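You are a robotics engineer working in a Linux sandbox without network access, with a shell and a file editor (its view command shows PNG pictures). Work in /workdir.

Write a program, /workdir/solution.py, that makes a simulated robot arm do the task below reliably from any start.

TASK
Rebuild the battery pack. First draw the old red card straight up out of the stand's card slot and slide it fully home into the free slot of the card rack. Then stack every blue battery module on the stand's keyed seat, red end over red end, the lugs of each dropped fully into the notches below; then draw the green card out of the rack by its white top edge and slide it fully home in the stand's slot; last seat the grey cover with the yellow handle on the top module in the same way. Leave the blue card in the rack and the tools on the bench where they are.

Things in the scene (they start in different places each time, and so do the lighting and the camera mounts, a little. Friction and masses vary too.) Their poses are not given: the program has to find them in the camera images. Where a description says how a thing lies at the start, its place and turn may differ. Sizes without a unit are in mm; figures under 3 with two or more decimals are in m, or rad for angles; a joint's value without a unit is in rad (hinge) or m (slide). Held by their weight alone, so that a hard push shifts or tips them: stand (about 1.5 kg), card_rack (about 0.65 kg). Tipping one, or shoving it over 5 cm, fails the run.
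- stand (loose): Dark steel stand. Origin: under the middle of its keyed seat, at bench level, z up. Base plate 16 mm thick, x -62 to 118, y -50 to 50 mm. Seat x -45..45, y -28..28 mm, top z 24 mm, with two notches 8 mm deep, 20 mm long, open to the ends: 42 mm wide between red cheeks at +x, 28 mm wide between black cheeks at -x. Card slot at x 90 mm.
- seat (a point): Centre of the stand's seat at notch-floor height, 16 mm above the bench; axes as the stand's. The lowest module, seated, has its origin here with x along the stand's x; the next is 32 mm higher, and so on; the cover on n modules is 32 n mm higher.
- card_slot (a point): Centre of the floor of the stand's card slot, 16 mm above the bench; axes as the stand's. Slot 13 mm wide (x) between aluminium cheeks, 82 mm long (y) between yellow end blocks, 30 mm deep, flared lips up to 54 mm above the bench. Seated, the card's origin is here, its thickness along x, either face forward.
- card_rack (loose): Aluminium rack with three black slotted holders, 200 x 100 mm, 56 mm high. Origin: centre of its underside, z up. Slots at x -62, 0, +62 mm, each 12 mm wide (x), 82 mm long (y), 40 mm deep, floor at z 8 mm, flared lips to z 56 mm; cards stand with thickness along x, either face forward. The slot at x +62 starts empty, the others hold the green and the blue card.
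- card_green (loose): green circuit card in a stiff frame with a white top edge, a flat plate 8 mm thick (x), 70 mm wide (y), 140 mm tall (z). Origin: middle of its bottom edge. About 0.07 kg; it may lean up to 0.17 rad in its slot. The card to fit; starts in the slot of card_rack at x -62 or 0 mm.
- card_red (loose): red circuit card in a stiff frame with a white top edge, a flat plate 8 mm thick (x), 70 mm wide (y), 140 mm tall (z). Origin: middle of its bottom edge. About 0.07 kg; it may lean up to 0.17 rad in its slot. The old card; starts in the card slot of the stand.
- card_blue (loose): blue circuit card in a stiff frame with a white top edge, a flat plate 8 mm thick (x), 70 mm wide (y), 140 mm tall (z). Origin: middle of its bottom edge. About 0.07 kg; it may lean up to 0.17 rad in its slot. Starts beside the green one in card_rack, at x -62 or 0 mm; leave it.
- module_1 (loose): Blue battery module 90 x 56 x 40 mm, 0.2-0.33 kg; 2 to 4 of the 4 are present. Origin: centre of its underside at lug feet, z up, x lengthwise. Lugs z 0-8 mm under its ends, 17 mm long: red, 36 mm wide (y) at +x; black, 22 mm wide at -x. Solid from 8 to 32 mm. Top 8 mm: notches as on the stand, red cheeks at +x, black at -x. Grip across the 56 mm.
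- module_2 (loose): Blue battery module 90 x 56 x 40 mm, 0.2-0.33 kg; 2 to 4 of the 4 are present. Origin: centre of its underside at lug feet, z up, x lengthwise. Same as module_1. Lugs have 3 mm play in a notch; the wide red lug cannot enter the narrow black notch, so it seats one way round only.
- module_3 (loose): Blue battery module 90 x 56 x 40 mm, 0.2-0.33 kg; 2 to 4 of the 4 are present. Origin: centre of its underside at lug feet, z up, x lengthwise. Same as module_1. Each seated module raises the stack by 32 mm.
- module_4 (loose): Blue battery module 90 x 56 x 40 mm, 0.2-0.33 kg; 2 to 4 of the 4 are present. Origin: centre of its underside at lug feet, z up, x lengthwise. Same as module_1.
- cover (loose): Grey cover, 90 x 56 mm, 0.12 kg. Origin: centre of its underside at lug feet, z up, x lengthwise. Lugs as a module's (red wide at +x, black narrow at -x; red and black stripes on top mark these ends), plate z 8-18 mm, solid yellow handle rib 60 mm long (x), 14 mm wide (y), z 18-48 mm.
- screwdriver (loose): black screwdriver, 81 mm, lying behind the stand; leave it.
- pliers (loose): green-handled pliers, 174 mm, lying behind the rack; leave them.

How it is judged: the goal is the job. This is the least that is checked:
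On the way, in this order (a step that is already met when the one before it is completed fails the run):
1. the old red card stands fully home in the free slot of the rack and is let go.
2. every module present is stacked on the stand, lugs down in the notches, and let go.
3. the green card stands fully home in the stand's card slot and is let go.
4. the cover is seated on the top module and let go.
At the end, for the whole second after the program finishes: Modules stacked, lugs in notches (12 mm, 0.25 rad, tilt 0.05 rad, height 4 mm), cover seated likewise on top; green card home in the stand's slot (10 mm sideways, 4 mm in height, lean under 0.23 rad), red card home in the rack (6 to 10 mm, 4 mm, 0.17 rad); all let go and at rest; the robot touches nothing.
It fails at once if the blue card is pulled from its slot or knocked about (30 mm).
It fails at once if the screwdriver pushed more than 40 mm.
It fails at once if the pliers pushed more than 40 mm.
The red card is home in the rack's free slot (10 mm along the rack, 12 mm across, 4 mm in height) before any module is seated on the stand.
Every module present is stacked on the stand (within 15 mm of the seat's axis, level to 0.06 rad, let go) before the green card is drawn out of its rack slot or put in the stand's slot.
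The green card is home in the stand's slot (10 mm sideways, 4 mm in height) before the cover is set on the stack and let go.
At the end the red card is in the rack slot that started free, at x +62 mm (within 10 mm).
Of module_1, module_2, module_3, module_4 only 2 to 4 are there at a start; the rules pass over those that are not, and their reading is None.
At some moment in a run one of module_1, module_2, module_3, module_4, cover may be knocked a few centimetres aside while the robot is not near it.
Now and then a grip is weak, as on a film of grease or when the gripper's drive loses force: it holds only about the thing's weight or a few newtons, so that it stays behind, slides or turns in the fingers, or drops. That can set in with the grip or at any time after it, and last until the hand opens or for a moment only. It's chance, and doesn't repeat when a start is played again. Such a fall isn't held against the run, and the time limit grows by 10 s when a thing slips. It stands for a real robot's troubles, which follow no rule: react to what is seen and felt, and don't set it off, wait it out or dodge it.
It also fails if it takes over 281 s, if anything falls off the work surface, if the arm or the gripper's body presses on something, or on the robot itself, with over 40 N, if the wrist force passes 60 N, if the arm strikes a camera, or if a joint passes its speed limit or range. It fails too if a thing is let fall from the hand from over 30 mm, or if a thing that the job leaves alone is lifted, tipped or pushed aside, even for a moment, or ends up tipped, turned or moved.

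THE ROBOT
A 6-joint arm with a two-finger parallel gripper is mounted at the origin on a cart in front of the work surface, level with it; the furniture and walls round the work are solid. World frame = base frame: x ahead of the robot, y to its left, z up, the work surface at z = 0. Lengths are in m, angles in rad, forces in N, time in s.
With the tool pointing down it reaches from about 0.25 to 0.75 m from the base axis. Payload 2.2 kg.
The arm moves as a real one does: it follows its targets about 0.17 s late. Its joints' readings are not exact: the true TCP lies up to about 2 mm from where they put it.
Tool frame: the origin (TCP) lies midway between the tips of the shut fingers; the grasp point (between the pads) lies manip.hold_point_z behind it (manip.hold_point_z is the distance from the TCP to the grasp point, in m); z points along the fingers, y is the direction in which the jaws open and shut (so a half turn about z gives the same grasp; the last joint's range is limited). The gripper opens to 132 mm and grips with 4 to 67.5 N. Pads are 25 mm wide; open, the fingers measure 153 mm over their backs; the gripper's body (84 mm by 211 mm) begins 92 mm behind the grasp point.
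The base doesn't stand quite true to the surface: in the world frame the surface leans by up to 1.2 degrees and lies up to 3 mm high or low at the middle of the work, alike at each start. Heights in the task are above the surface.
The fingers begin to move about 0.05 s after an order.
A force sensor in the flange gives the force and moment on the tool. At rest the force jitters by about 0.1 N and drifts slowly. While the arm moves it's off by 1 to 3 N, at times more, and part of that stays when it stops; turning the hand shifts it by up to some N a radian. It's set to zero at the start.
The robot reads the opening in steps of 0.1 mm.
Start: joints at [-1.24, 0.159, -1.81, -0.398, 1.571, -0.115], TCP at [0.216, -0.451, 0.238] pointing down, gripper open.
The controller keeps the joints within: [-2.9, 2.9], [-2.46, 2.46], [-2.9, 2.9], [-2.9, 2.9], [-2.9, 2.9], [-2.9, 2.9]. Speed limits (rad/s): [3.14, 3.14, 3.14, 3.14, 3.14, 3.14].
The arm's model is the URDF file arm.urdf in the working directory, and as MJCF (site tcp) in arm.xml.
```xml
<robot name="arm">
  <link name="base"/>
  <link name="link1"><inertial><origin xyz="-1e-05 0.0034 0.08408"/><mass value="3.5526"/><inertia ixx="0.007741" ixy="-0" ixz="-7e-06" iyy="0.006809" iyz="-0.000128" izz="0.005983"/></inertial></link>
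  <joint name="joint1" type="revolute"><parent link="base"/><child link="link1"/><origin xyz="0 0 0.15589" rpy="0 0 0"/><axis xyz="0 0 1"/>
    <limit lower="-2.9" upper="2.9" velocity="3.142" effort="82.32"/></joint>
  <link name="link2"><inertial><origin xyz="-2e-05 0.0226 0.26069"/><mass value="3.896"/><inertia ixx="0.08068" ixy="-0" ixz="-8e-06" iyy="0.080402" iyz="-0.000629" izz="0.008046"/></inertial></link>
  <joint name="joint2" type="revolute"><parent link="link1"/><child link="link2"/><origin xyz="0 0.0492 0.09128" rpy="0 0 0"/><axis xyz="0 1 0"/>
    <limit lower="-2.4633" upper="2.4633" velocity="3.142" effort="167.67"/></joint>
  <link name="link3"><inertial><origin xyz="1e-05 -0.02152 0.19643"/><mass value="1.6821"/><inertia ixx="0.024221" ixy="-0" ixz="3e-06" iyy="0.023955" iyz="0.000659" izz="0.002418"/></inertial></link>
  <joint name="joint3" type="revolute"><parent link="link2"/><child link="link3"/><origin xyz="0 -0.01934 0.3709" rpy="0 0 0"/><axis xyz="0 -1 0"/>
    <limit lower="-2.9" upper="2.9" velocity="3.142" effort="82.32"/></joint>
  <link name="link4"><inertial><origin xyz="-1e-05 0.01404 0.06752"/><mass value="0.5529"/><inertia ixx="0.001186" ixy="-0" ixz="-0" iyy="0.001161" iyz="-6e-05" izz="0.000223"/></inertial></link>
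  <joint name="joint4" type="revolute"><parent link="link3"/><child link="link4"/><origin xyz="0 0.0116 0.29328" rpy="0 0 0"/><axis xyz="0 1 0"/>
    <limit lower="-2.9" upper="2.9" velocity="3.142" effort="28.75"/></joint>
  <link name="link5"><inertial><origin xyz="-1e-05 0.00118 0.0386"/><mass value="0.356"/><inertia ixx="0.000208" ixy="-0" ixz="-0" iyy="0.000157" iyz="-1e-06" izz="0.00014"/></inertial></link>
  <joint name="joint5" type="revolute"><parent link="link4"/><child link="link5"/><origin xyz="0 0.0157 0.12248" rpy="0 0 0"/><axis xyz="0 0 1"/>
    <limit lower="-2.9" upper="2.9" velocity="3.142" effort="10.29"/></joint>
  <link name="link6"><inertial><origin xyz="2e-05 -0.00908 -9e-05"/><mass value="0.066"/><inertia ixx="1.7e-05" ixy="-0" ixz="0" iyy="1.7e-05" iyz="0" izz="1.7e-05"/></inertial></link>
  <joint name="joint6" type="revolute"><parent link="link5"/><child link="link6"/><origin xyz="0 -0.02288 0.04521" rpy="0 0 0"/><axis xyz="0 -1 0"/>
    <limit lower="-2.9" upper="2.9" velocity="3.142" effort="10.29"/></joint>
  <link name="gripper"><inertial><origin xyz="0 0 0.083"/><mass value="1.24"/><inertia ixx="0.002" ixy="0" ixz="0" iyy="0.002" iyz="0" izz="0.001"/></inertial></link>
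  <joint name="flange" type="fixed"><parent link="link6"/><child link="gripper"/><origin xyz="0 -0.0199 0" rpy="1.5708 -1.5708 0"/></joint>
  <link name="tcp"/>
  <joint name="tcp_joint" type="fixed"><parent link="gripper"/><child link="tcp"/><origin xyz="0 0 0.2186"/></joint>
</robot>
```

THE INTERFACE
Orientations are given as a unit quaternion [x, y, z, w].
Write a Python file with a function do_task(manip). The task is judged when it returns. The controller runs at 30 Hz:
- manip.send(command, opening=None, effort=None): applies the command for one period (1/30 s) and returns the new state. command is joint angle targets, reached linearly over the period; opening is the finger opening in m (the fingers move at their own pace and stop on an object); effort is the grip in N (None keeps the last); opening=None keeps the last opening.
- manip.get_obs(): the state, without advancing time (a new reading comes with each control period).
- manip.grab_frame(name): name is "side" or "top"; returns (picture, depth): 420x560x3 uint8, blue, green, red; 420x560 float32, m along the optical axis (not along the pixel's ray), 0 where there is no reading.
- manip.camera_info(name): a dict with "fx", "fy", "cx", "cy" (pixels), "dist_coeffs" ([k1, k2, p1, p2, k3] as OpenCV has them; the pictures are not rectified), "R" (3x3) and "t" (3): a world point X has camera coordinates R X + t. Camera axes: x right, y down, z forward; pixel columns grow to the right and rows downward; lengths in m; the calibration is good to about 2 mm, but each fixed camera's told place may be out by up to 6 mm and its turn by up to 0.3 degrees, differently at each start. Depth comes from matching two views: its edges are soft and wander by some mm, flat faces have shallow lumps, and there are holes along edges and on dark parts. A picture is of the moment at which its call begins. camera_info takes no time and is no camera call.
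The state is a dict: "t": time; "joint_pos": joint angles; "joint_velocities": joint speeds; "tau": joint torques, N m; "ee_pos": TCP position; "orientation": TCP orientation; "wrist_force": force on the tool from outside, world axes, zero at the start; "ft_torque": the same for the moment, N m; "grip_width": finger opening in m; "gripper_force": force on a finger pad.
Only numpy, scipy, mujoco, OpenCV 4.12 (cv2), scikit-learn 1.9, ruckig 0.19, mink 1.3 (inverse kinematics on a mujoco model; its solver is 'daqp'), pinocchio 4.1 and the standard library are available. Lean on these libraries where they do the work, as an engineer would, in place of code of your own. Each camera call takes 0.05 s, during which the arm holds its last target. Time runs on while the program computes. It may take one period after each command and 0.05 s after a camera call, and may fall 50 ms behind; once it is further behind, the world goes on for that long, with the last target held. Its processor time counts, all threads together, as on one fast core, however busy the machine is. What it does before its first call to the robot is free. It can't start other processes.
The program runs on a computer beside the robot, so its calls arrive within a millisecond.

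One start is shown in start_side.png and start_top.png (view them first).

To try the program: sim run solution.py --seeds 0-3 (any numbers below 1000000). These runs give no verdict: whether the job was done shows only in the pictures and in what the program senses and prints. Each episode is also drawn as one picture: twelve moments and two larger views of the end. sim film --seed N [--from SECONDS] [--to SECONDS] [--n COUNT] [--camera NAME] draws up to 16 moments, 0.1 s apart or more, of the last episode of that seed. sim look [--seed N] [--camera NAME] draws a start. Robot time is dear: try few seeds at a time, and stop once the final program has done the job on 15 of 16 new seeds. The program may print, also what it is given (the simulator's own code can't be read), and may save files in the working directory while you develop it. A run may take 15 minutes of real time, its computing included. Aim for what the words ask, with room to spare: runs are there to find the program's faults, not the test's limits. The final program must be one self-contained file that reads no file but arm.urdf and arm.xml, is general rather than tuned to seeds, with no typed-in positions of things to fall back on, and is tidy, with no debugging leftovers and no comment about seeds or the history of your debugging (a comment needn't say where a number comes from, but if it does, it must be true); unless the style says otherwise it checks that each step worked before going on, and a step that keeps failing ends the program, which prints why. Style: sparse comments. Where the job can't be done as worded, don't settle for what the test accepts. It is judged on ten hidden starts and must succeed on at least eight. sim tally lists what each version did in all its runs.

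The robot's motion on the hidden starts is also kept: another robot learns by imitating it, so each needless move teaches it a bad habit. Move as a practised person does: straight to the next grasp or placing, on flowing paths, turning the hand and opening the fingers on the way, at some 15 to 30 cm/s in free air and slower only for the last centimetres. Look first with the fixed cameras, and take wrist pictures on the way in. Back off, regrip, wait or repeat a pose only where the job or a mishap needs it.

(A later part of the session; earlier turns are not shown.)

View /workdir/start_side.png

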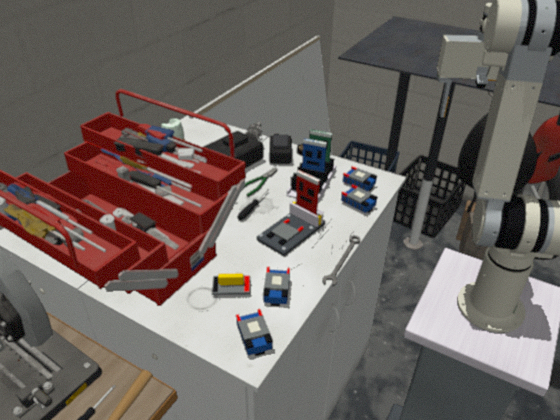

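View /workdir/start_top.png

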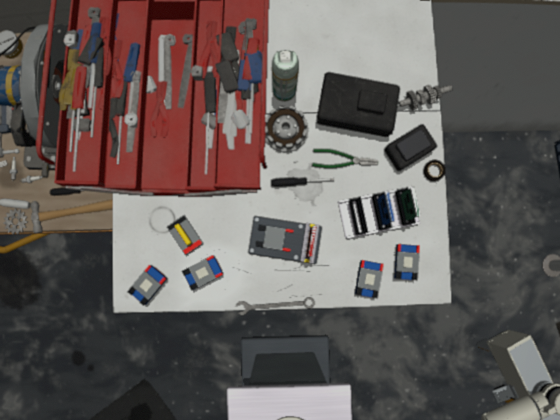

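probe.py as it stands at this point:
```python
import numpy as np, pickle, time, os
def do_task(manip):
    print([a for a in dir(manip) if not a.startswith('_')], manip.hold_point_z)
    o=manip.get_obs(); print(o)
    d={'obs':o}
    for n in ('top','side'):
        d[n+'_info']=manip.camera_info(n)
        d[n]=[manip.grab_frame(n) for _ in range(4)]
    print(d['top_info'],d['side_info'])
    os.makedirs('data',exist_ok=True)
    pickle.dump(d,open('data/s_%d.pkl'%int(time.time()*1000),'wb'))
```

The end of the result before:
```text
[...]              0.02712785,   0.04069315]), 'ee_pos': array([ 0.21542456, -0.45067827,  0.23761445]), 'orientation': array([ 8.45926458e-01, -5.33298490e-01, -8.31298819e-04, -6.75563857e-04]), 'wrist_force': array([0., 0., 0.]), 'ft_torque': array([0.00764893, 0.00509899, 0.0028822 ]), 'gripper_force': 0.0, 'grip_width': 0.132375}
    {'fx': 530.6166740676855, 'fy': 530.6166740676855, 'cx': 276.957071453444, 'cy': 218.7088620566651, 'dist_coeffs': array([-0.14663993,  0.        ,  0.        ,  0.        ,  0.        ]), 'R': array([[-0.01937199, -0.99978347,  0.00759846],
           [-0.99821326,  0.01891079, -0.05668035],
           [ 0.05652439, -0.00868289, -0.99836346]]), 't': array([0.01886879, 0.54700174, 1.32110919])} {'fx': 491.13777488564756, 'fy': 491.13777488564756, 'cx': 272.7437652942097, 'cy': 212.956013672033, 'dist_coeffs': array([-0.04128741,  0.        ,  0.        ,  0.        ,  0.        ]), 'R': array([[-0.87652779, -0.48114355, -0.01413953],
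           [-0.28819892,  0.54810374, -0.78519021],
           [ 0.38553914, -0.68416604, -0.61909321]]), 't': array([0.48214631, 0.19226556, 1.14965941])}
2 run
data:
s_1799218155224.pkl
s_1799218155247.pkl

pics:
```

```bash
cd /workdir; rm data/*; cat > probe.py <<'E'
import numpy as np, pickle, os
def do_task(manip):
    d={'obs':manip.get_obs()}
    for n in ('top','side'):
        d[n+'_info']=manip.camera_info(n)
        d[n]=[manip.grab_frame(n) for _ in range(4)]
    k='%06d'%(int(abs(d['top_info']['t'][0])*1e9)%1000000)
    print('KEY',k)
    pickle.dump(d,open('data/k_%s.pkl'%k,'wb'))
E
sim run probe.py --seeds 0-11 > o.txt; python - <<'E'
import re,os
t=open('o.txt').read()
for s,k in re.findall(r'seed (\d+):.*?KEY (\d+)',t,re.S): os.rename(f'data/k_{k}.pkl',f'data/s{s}.pkl')
E
ls data pics; cat > v.py <<'E'
import pickle,cv2,numpy as np
ims=[];ims2=[]
for s in range(12):
    d=pickle.load(open(f'data/s{s}.pkl','rb'))
    ims.append(cv2.resize(d['top'][0][0][130:330,100:470],None,fx=1.7,fy=1.7,interpolation=cv2.INTER_CUBIC))
    ims2.append(cv2.resize(d['side'][0][0][110:400,140:430],None,fx=1.7,fy=1.7,interpolation=cv2.INTER_CUBIC))
cv2.imwrite('a.png',np.vstack([np.hstack(ims[i:i+3]) for i in range(0,12,3)]))
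cv2.imwrite('b.png',np.vstack([np.hstack(ims2[i:i+4]) for i in range(0,12,4)]))
E
python v.py
```

View /workdir/a.png

View /workdir/b.png

```text
data:
s0.pkl
s1.pkl
s10.pkl
s11.pkl
s2.pkl
s3.pkl
s4.pkl
s5.pkl
s6.pkl
s7.pkl
s8.pkl
s9.pkl

pics:
```

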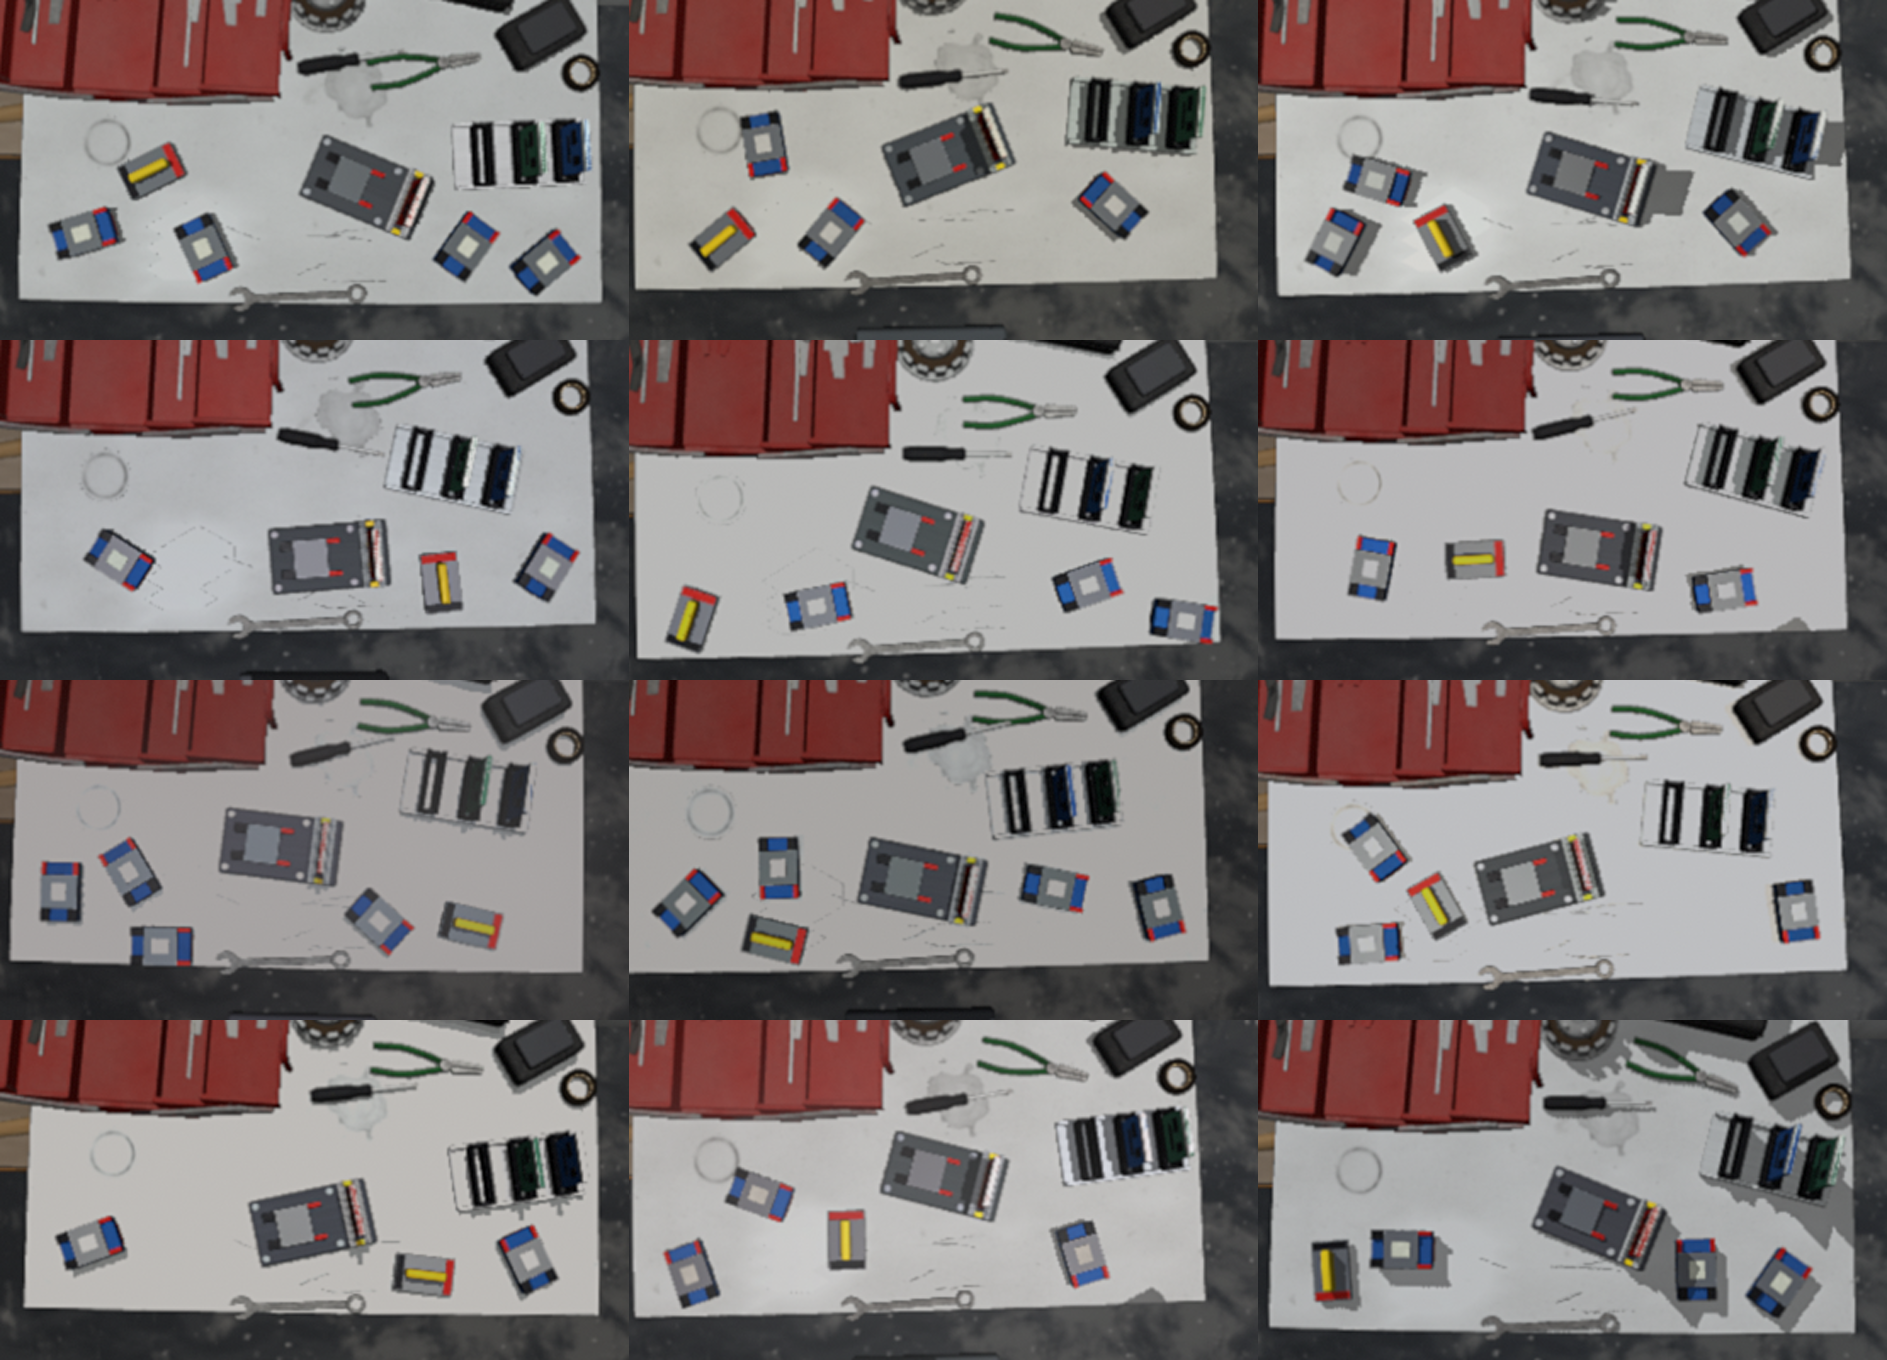

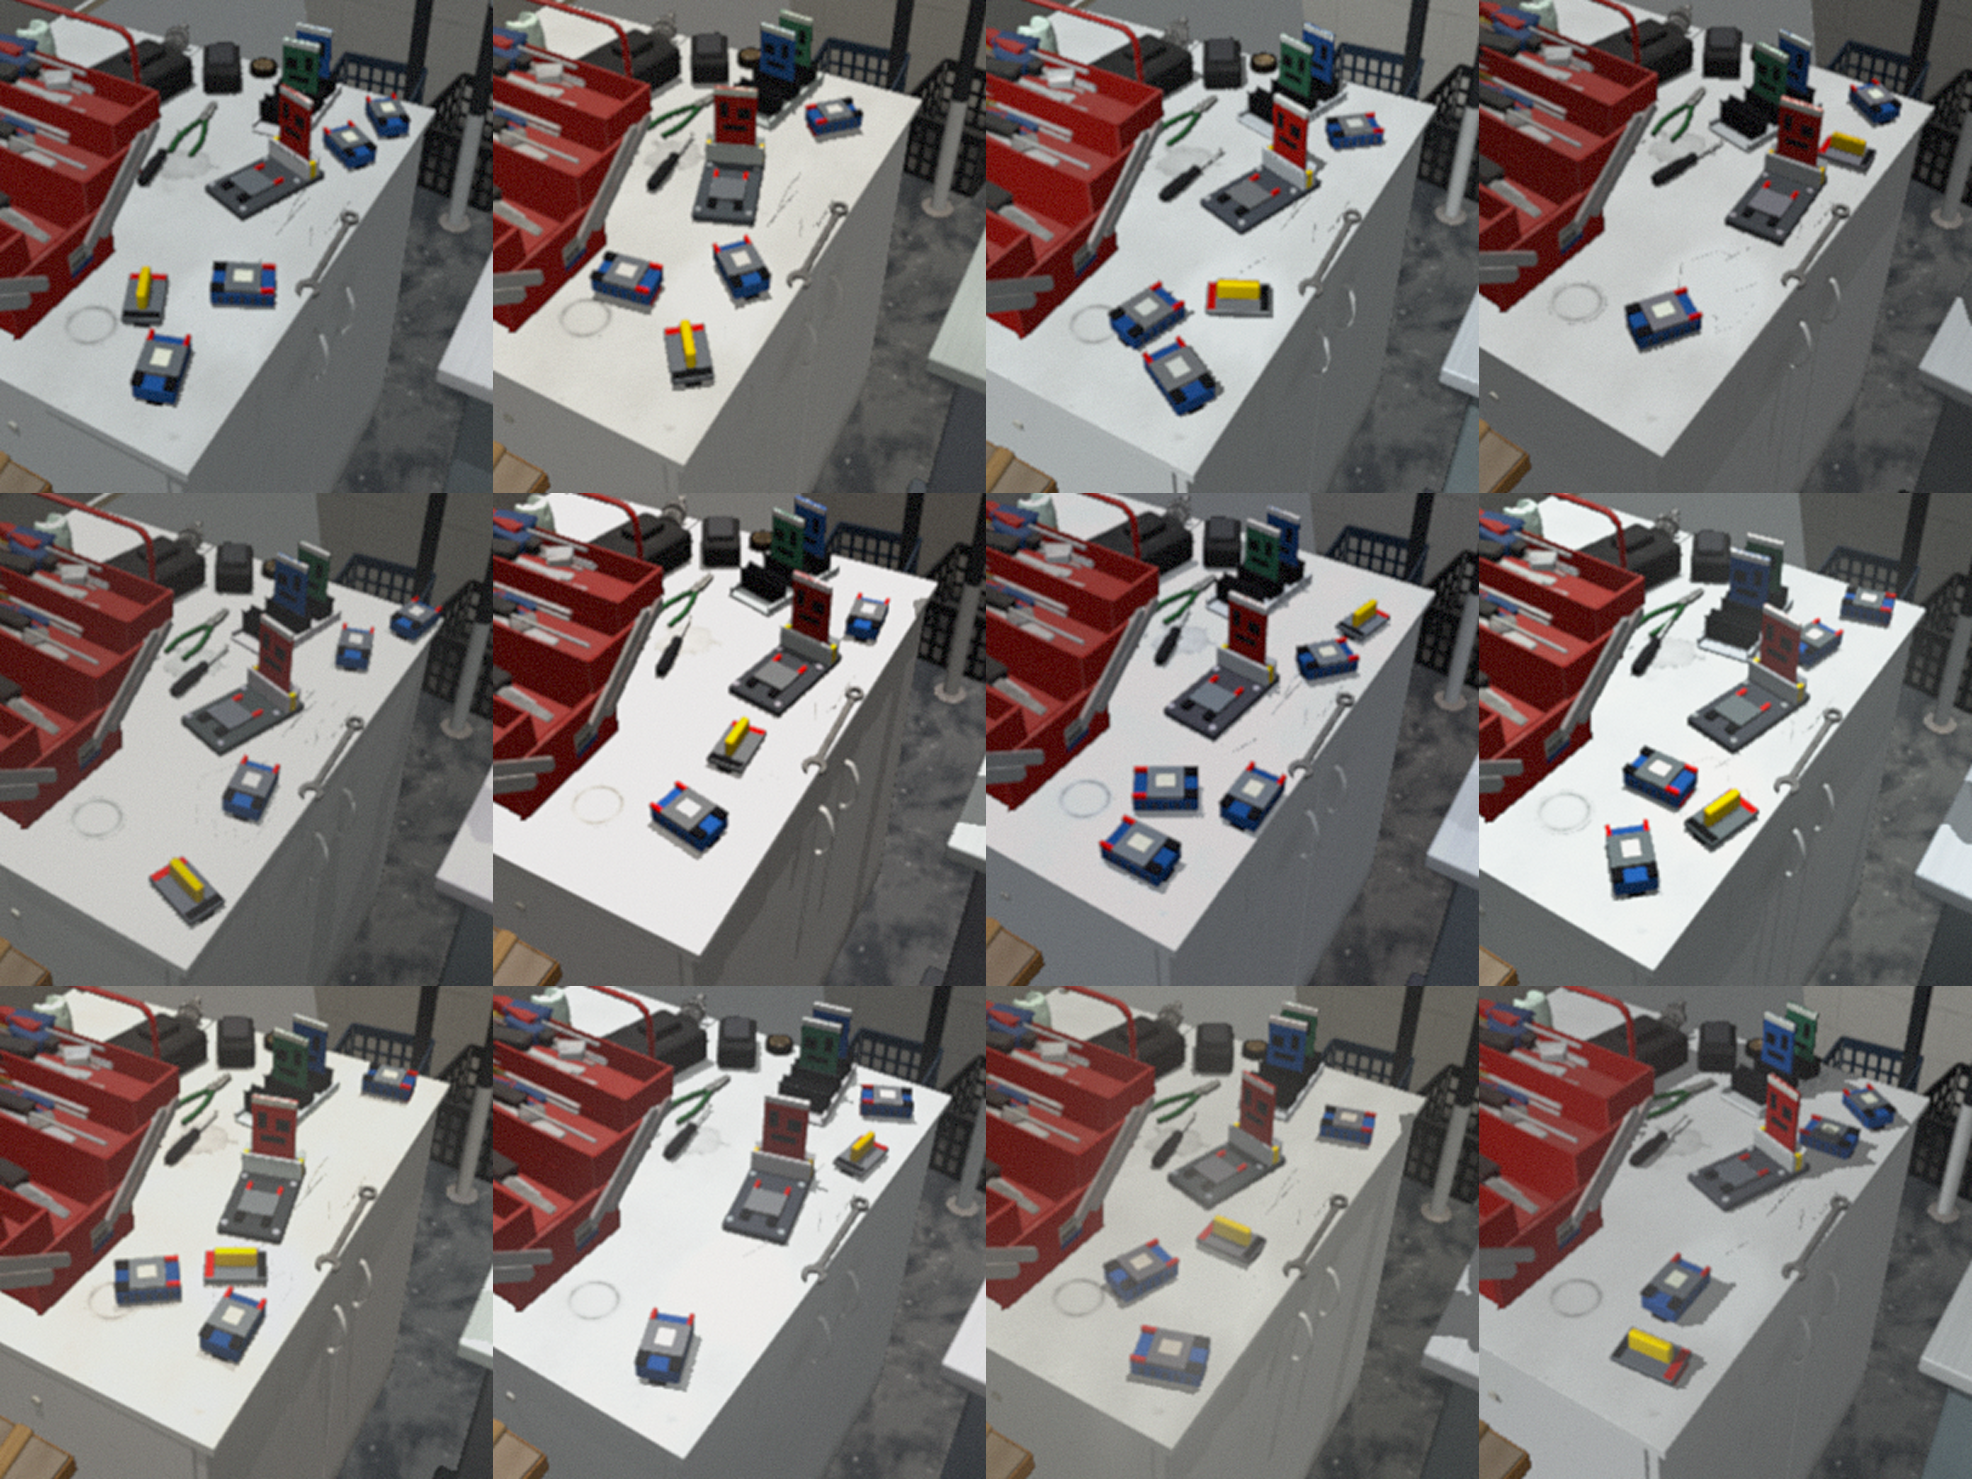

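```bash
cd /workdir; cat > v2.py <<'E'
import pickle,cv2,numpy as np,sys
s=int(sys.argv[1])
d=pickle.load(open(f'data/s{s}.pkl','rb'))
def cloud(info,dep):
    K=np.array([[info['fx'],0,info['cx']],[0,info['fy'],info['cy']],[0,0,1]])
    u,v=np.meshgrid(np.arange(560),np.arange(420))
    n=cv2.undistortPoints(np.stack([u,v],-1).reshape(-1,1,2).astype(float),K,info['dist_coeffs']).reshape(420,560,2)
    P=np.dstack([n,np.ones((420,560))])*dep[...,None]
    return (P-info['t'])@info['R']
rows=[]
for n,sl,f in(('top',np.s_[165:320,110:460],5.5),('side',np.s_[120:370,190:400],4.58)):
    im=np.mean([x[0] for x in d[n]],0).astype(np.uint8)
    dep=d[n][0][1]
    D=np.array([x[1] for x in d[n]]); ok=(D>0).all(0)
    print(n,'temporal sd',np.median(D.std(0)[sl][ok[sl]]),'img sd',np.median(np.std([x[0] for x in d[n]],0)[sl]), 'holes',(D[0][sl]==0).mean(),(D==0).all(0)[sl].mean())
    P=cloud(d[n+'_info'],dep)
    h=cv2.applyColorMap(np.clip((P[...,2]+.015)/.09*255,0,255).astype(np.uint8),cv2.COLORMAP_TURBO); h[dep==0]=0
    a=cv2.resize(im[sl],None,fx=f,fy=f,interpolation=cv2.INTER_NEAREST);b=cv2.resize(h[sl],None,fx=f,fy=f,interpolation=cv2.INTER_NEAREST)
    cv2.imwrite(n+'.png',np.vstack([a,b]) if n=='top' else np.hstack([a,b]))
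    print(-d[n+'_info']['R'].T@d[n+'_info']['t'])
E
python v2.py 0
```

View /workdir/top.png

View /workdir/side.png

```text
top temporal sd 0.0026422895 img sd 0.4330127018922193 holes 0.08846082949308756 0.04022119815668203
[0.4718913  0.03069174 1.3542709 ]
side temporal sd 0.0034191418 img sd 2.0615528128088303 holes 0.10264761904761904 0.04417142857142857
[0.01745166 0.90811634 0.84615153]
```

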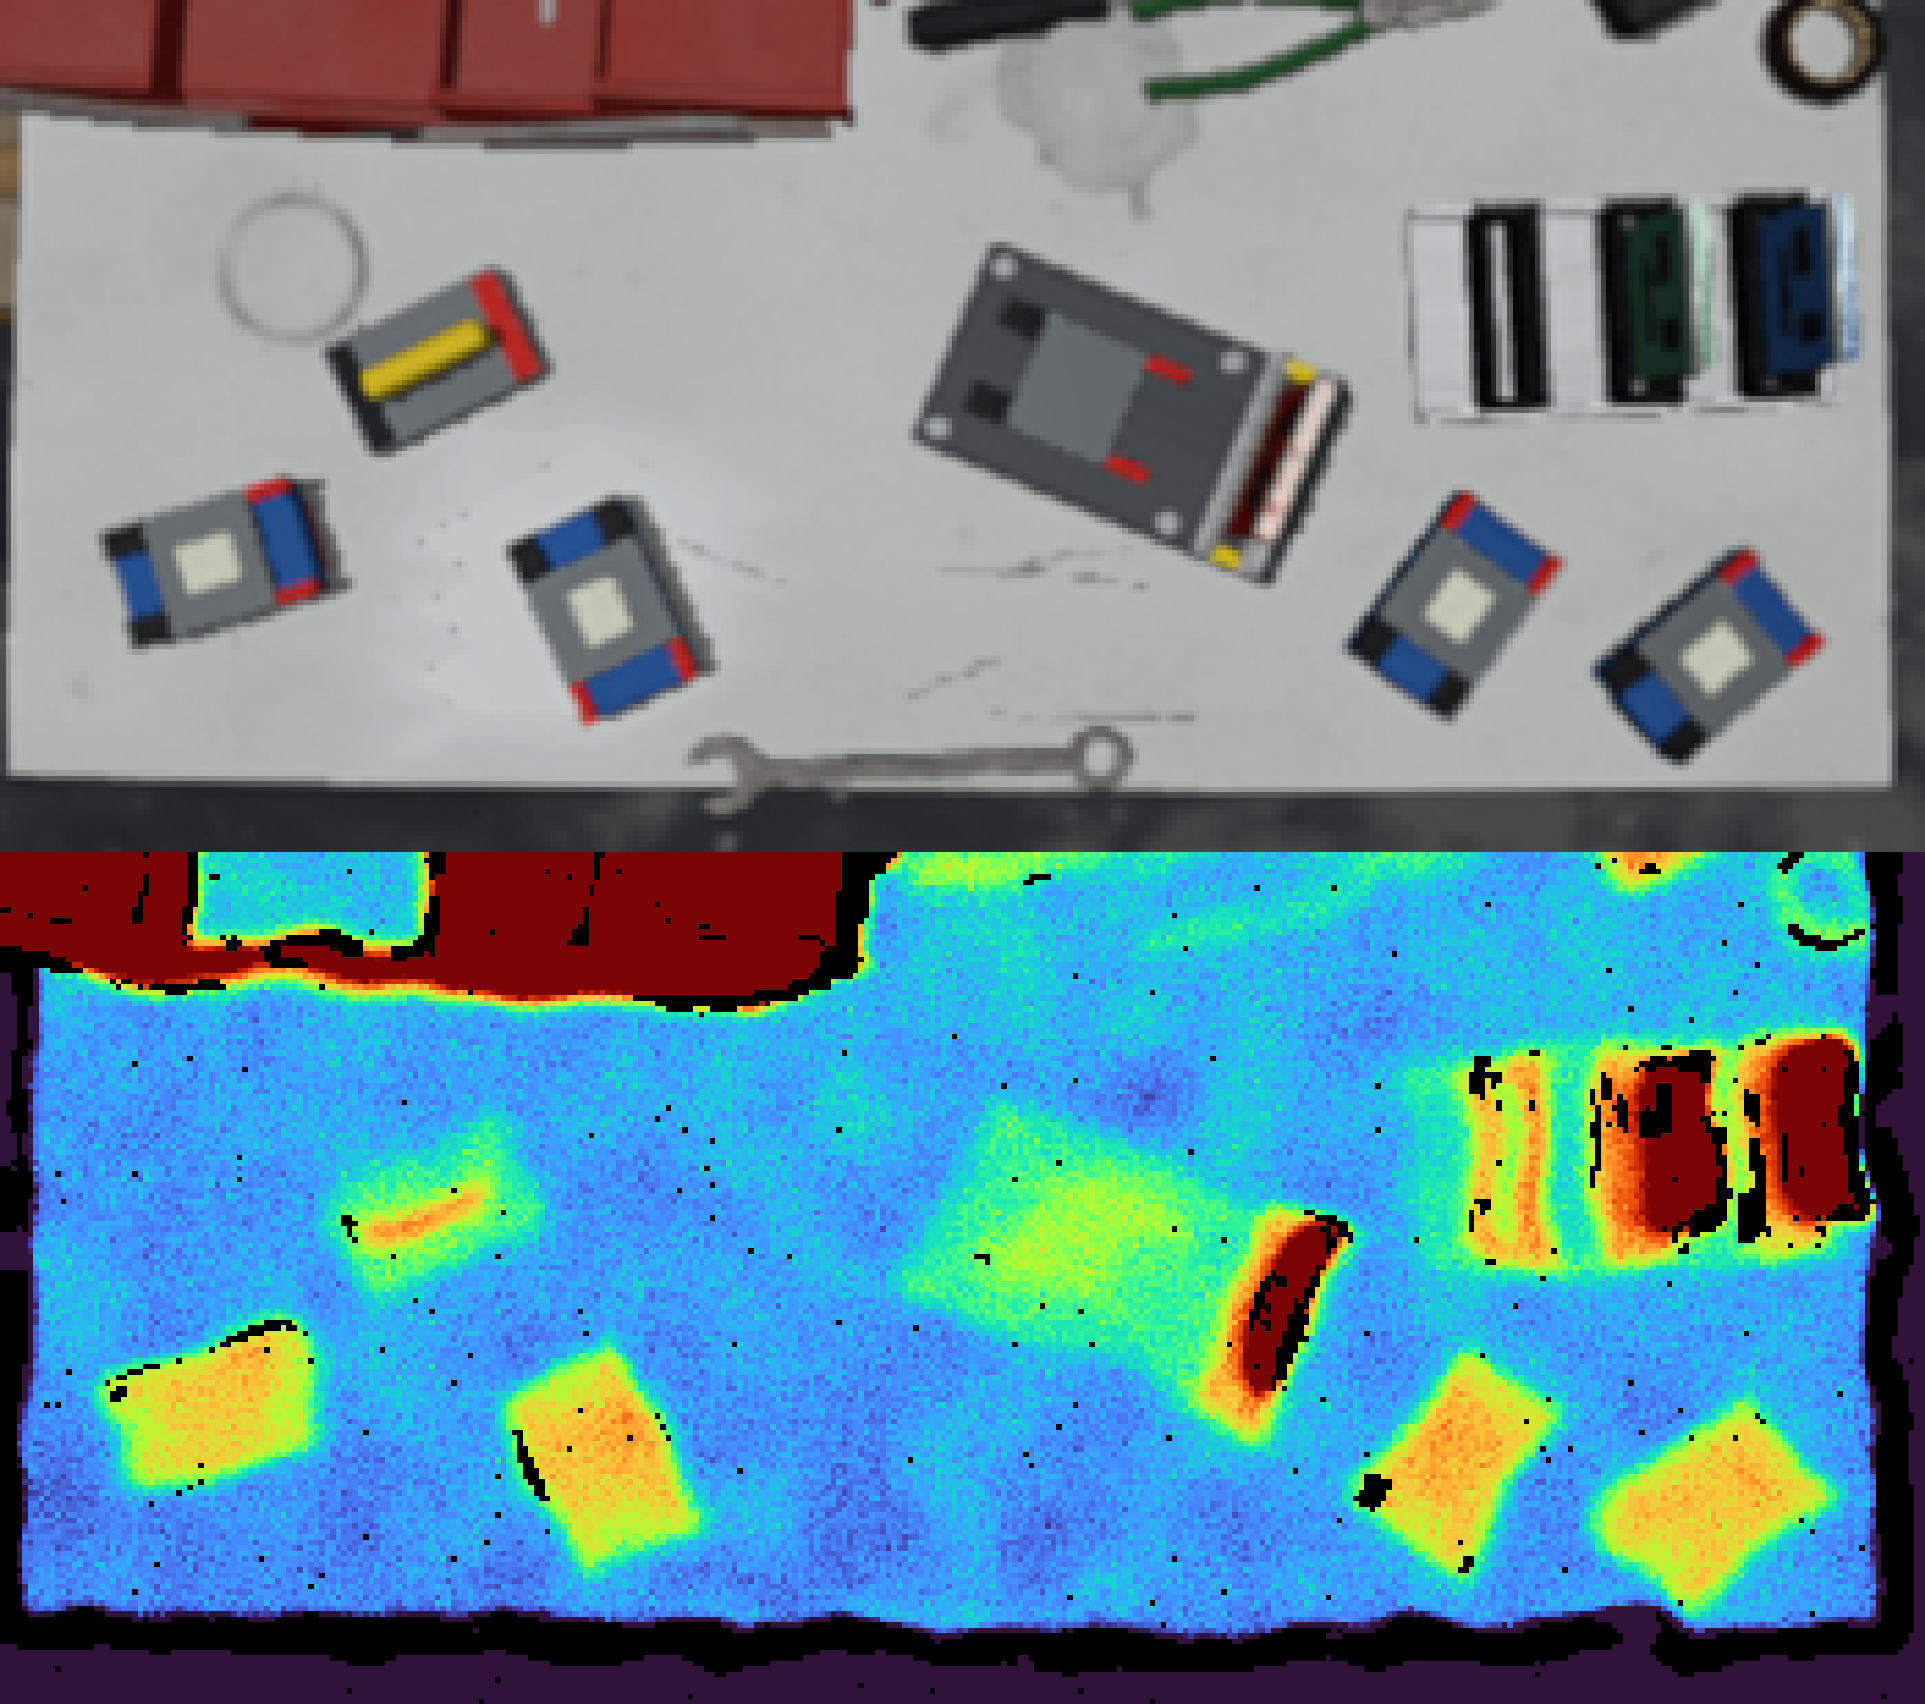

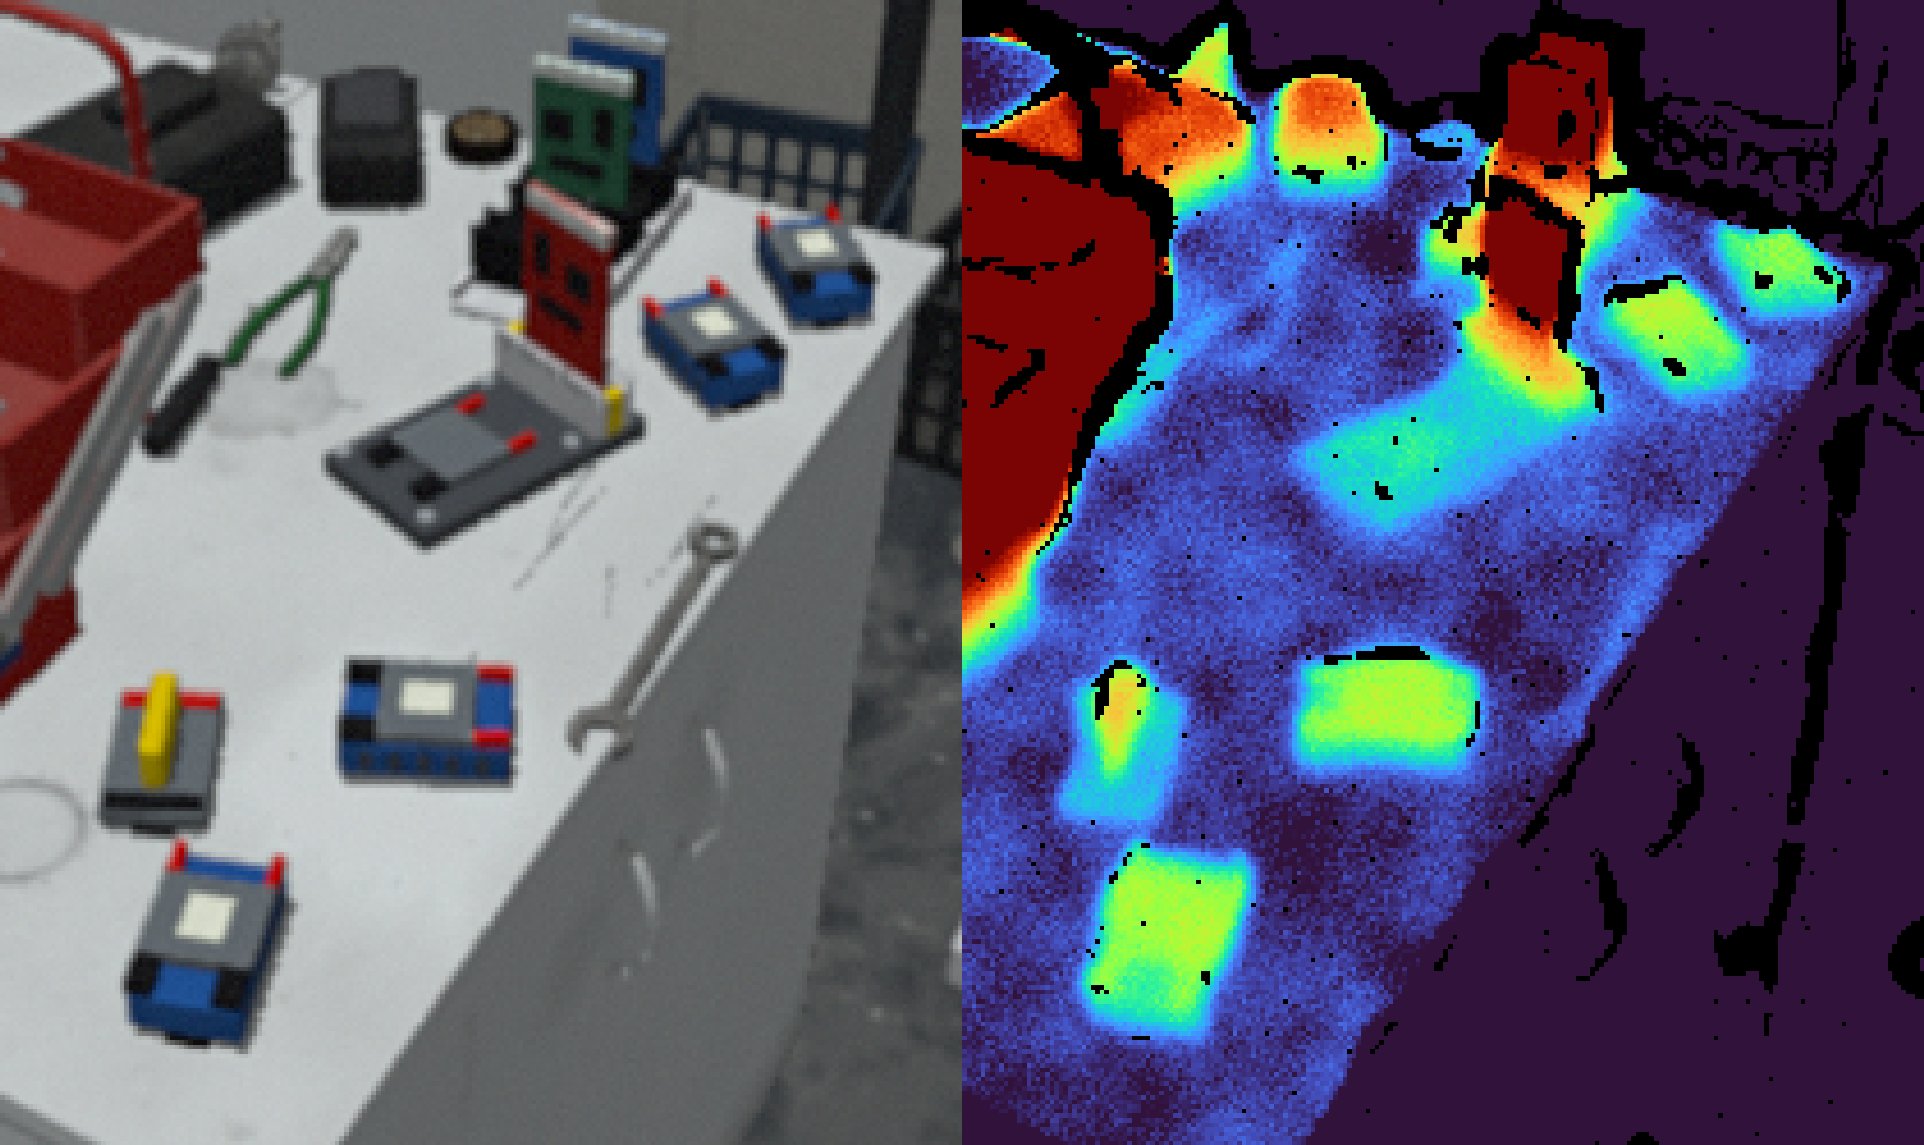

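```bash
cd /workdir; cat > probe2.py <<'E'
import numpy as np, pickle, mujoco
from scipy.spatial.transform import Rotation as Rot
m=mujoco.MjModel.from_xml_path('arm.xml'); dd=mujoco.MjData(m)
def fk(q):
    dd.qpos[:]=q; mujoco.mj_kinematics(m,dd); mujoco.mj_comPos(m,dd)
    return dd.site_xpos[0].copy(), dd.site_xmat[0].reshape(3,3).copy()
def ik(p,R,q):
    q=q.copy();J=np.zeros((6,6))
    for i in range(20):
        a,B=fk(q); e=np.r_[p-a,Rot.from_matrix(R@B.T).as_rotvec()]
        if np.abs(e).max()<1e-6:break
        mujoco.mj_jacSite(m,dd,J[:3],J[3:],0); q+=np.linalg.solve(J,e)
    return q
def down(y,t=0): return (Rot.from_euler('z',y)*Rot.from_euler('x',np.pi)*Rot.from_euler('y',t)).as_matrix()
def do_task(manip):
    o=manip.get_obs(); q=o['joint_pos'].copy(); log=[]; shots=[]
    p,R=fk(q); yaw=np.arctan2(R[1,0],R[0,0]); print(p,yaw,o['ee_pos'])
    def shot():
        shots.append({'obs':manip.get_obs(),'top':manip.grab_frame('top'),'side':manip.grab_frame('side')})
    shot()
    cur=np.r_[p,yaw]
    for tgt,op in [([.42,-.1,.22,0],.04),([.40,.15,.14,0],.08),([.40,.15,.14,1.57],.08),([.36,.3,.14,.8],.132),([.36,.2,.14,-.8],.0),([.36,.2,.14,-1.57],.04)]:
        tgt=np.array(tgt); n=45
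        for i in range(n+15):
            s=min(1,(i+1)/n); s=s**3*(10-15*s+6*s*s); c=cur+(tgt-cur)*s
            q=ik(c[:3],down(c[3]),q); o=manip.send(q,op,20); log.append((q,o))
        cur=tgt; shot(); print(q.round(2),(o['ee_pos']-tgt[:3]).round(4),o['wrist_force'].round(2),o['grip_width'],o['gripper_force'])
    d=dict(log=log,shots=shots,top_info=manip.camera_info('top'),side_info=manip.camera_info('side'))
    pickle.dump(d,open('data/hand.pkl','wb'))
E
sim run probe2.py --seeds 0; ls pics; python - <<'E'
import pickle,cv2,numpy as np
d=pickle.load(open('data/hand.pkl','rb'))
for n in('top','side'):
    ims=[s[n][0] for s in d['shots']];ims+= [ims[0]*0]*2
    cv2.imwrite(n+'.png',np.vstack([np.hstack(ims[i:i+3]) for i in (0,3,6)]))
E
```

View /workdir/top.png

View /workdir/side.png

```text
seed 0: ran (14.0 s)
  peaks (forces smoothed over 0.04 s; joint_speed as a share of its limit): {'wrist_N': 1.33, 'joint_speed': 0.6}
  printed:
    [ 0.21542462 -0.45067868  0.23761582] -1.1249917318687588 [ 0.2154239  -0.45067903  0.23761582]
    [-0.37  0.   -2.05 -0.48  1.57 -0.37] [-0.0003 -0.0002 -0.    ] [-9.15 -3.44 -0.63] 0.04 0.0
    [ 0.22  0.15 -2.24 -0.81  1.57  0.22] [ 0.0001 -0.0002  0.0001] [-9.4  -3.6   0.14] 0.08 0.0
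    [ 0.22  0.15 -2.24 -0.81  1.57 -1.35] [0. 0. 0.] [ -7.13 -16.36  -0.34] 0.08 0.0
    [ 0.57  0.24 -2.11 -0.78  1.57 -0.23] [-0.     -0.0002 -0.0001] [-10.99 -10.88  -0.11] 0.132 0.0
    [ 0.37  0.11 -2.28 -0.82  1.57  1.17] [-0.      0.0003 -0.0001] [-3.05  0.79 -0.15] 0.0005 0.0
    [ 0.37  0.11 -2.28 -0.82  1.57  1.94] [ 0. -0. -0.] [ 3.67 -0.97 -0.36] 0.04 0.0
seed 0 drawn, picture: /workdir/pics/film_15_0.png
1 run
film_15_0.png
```

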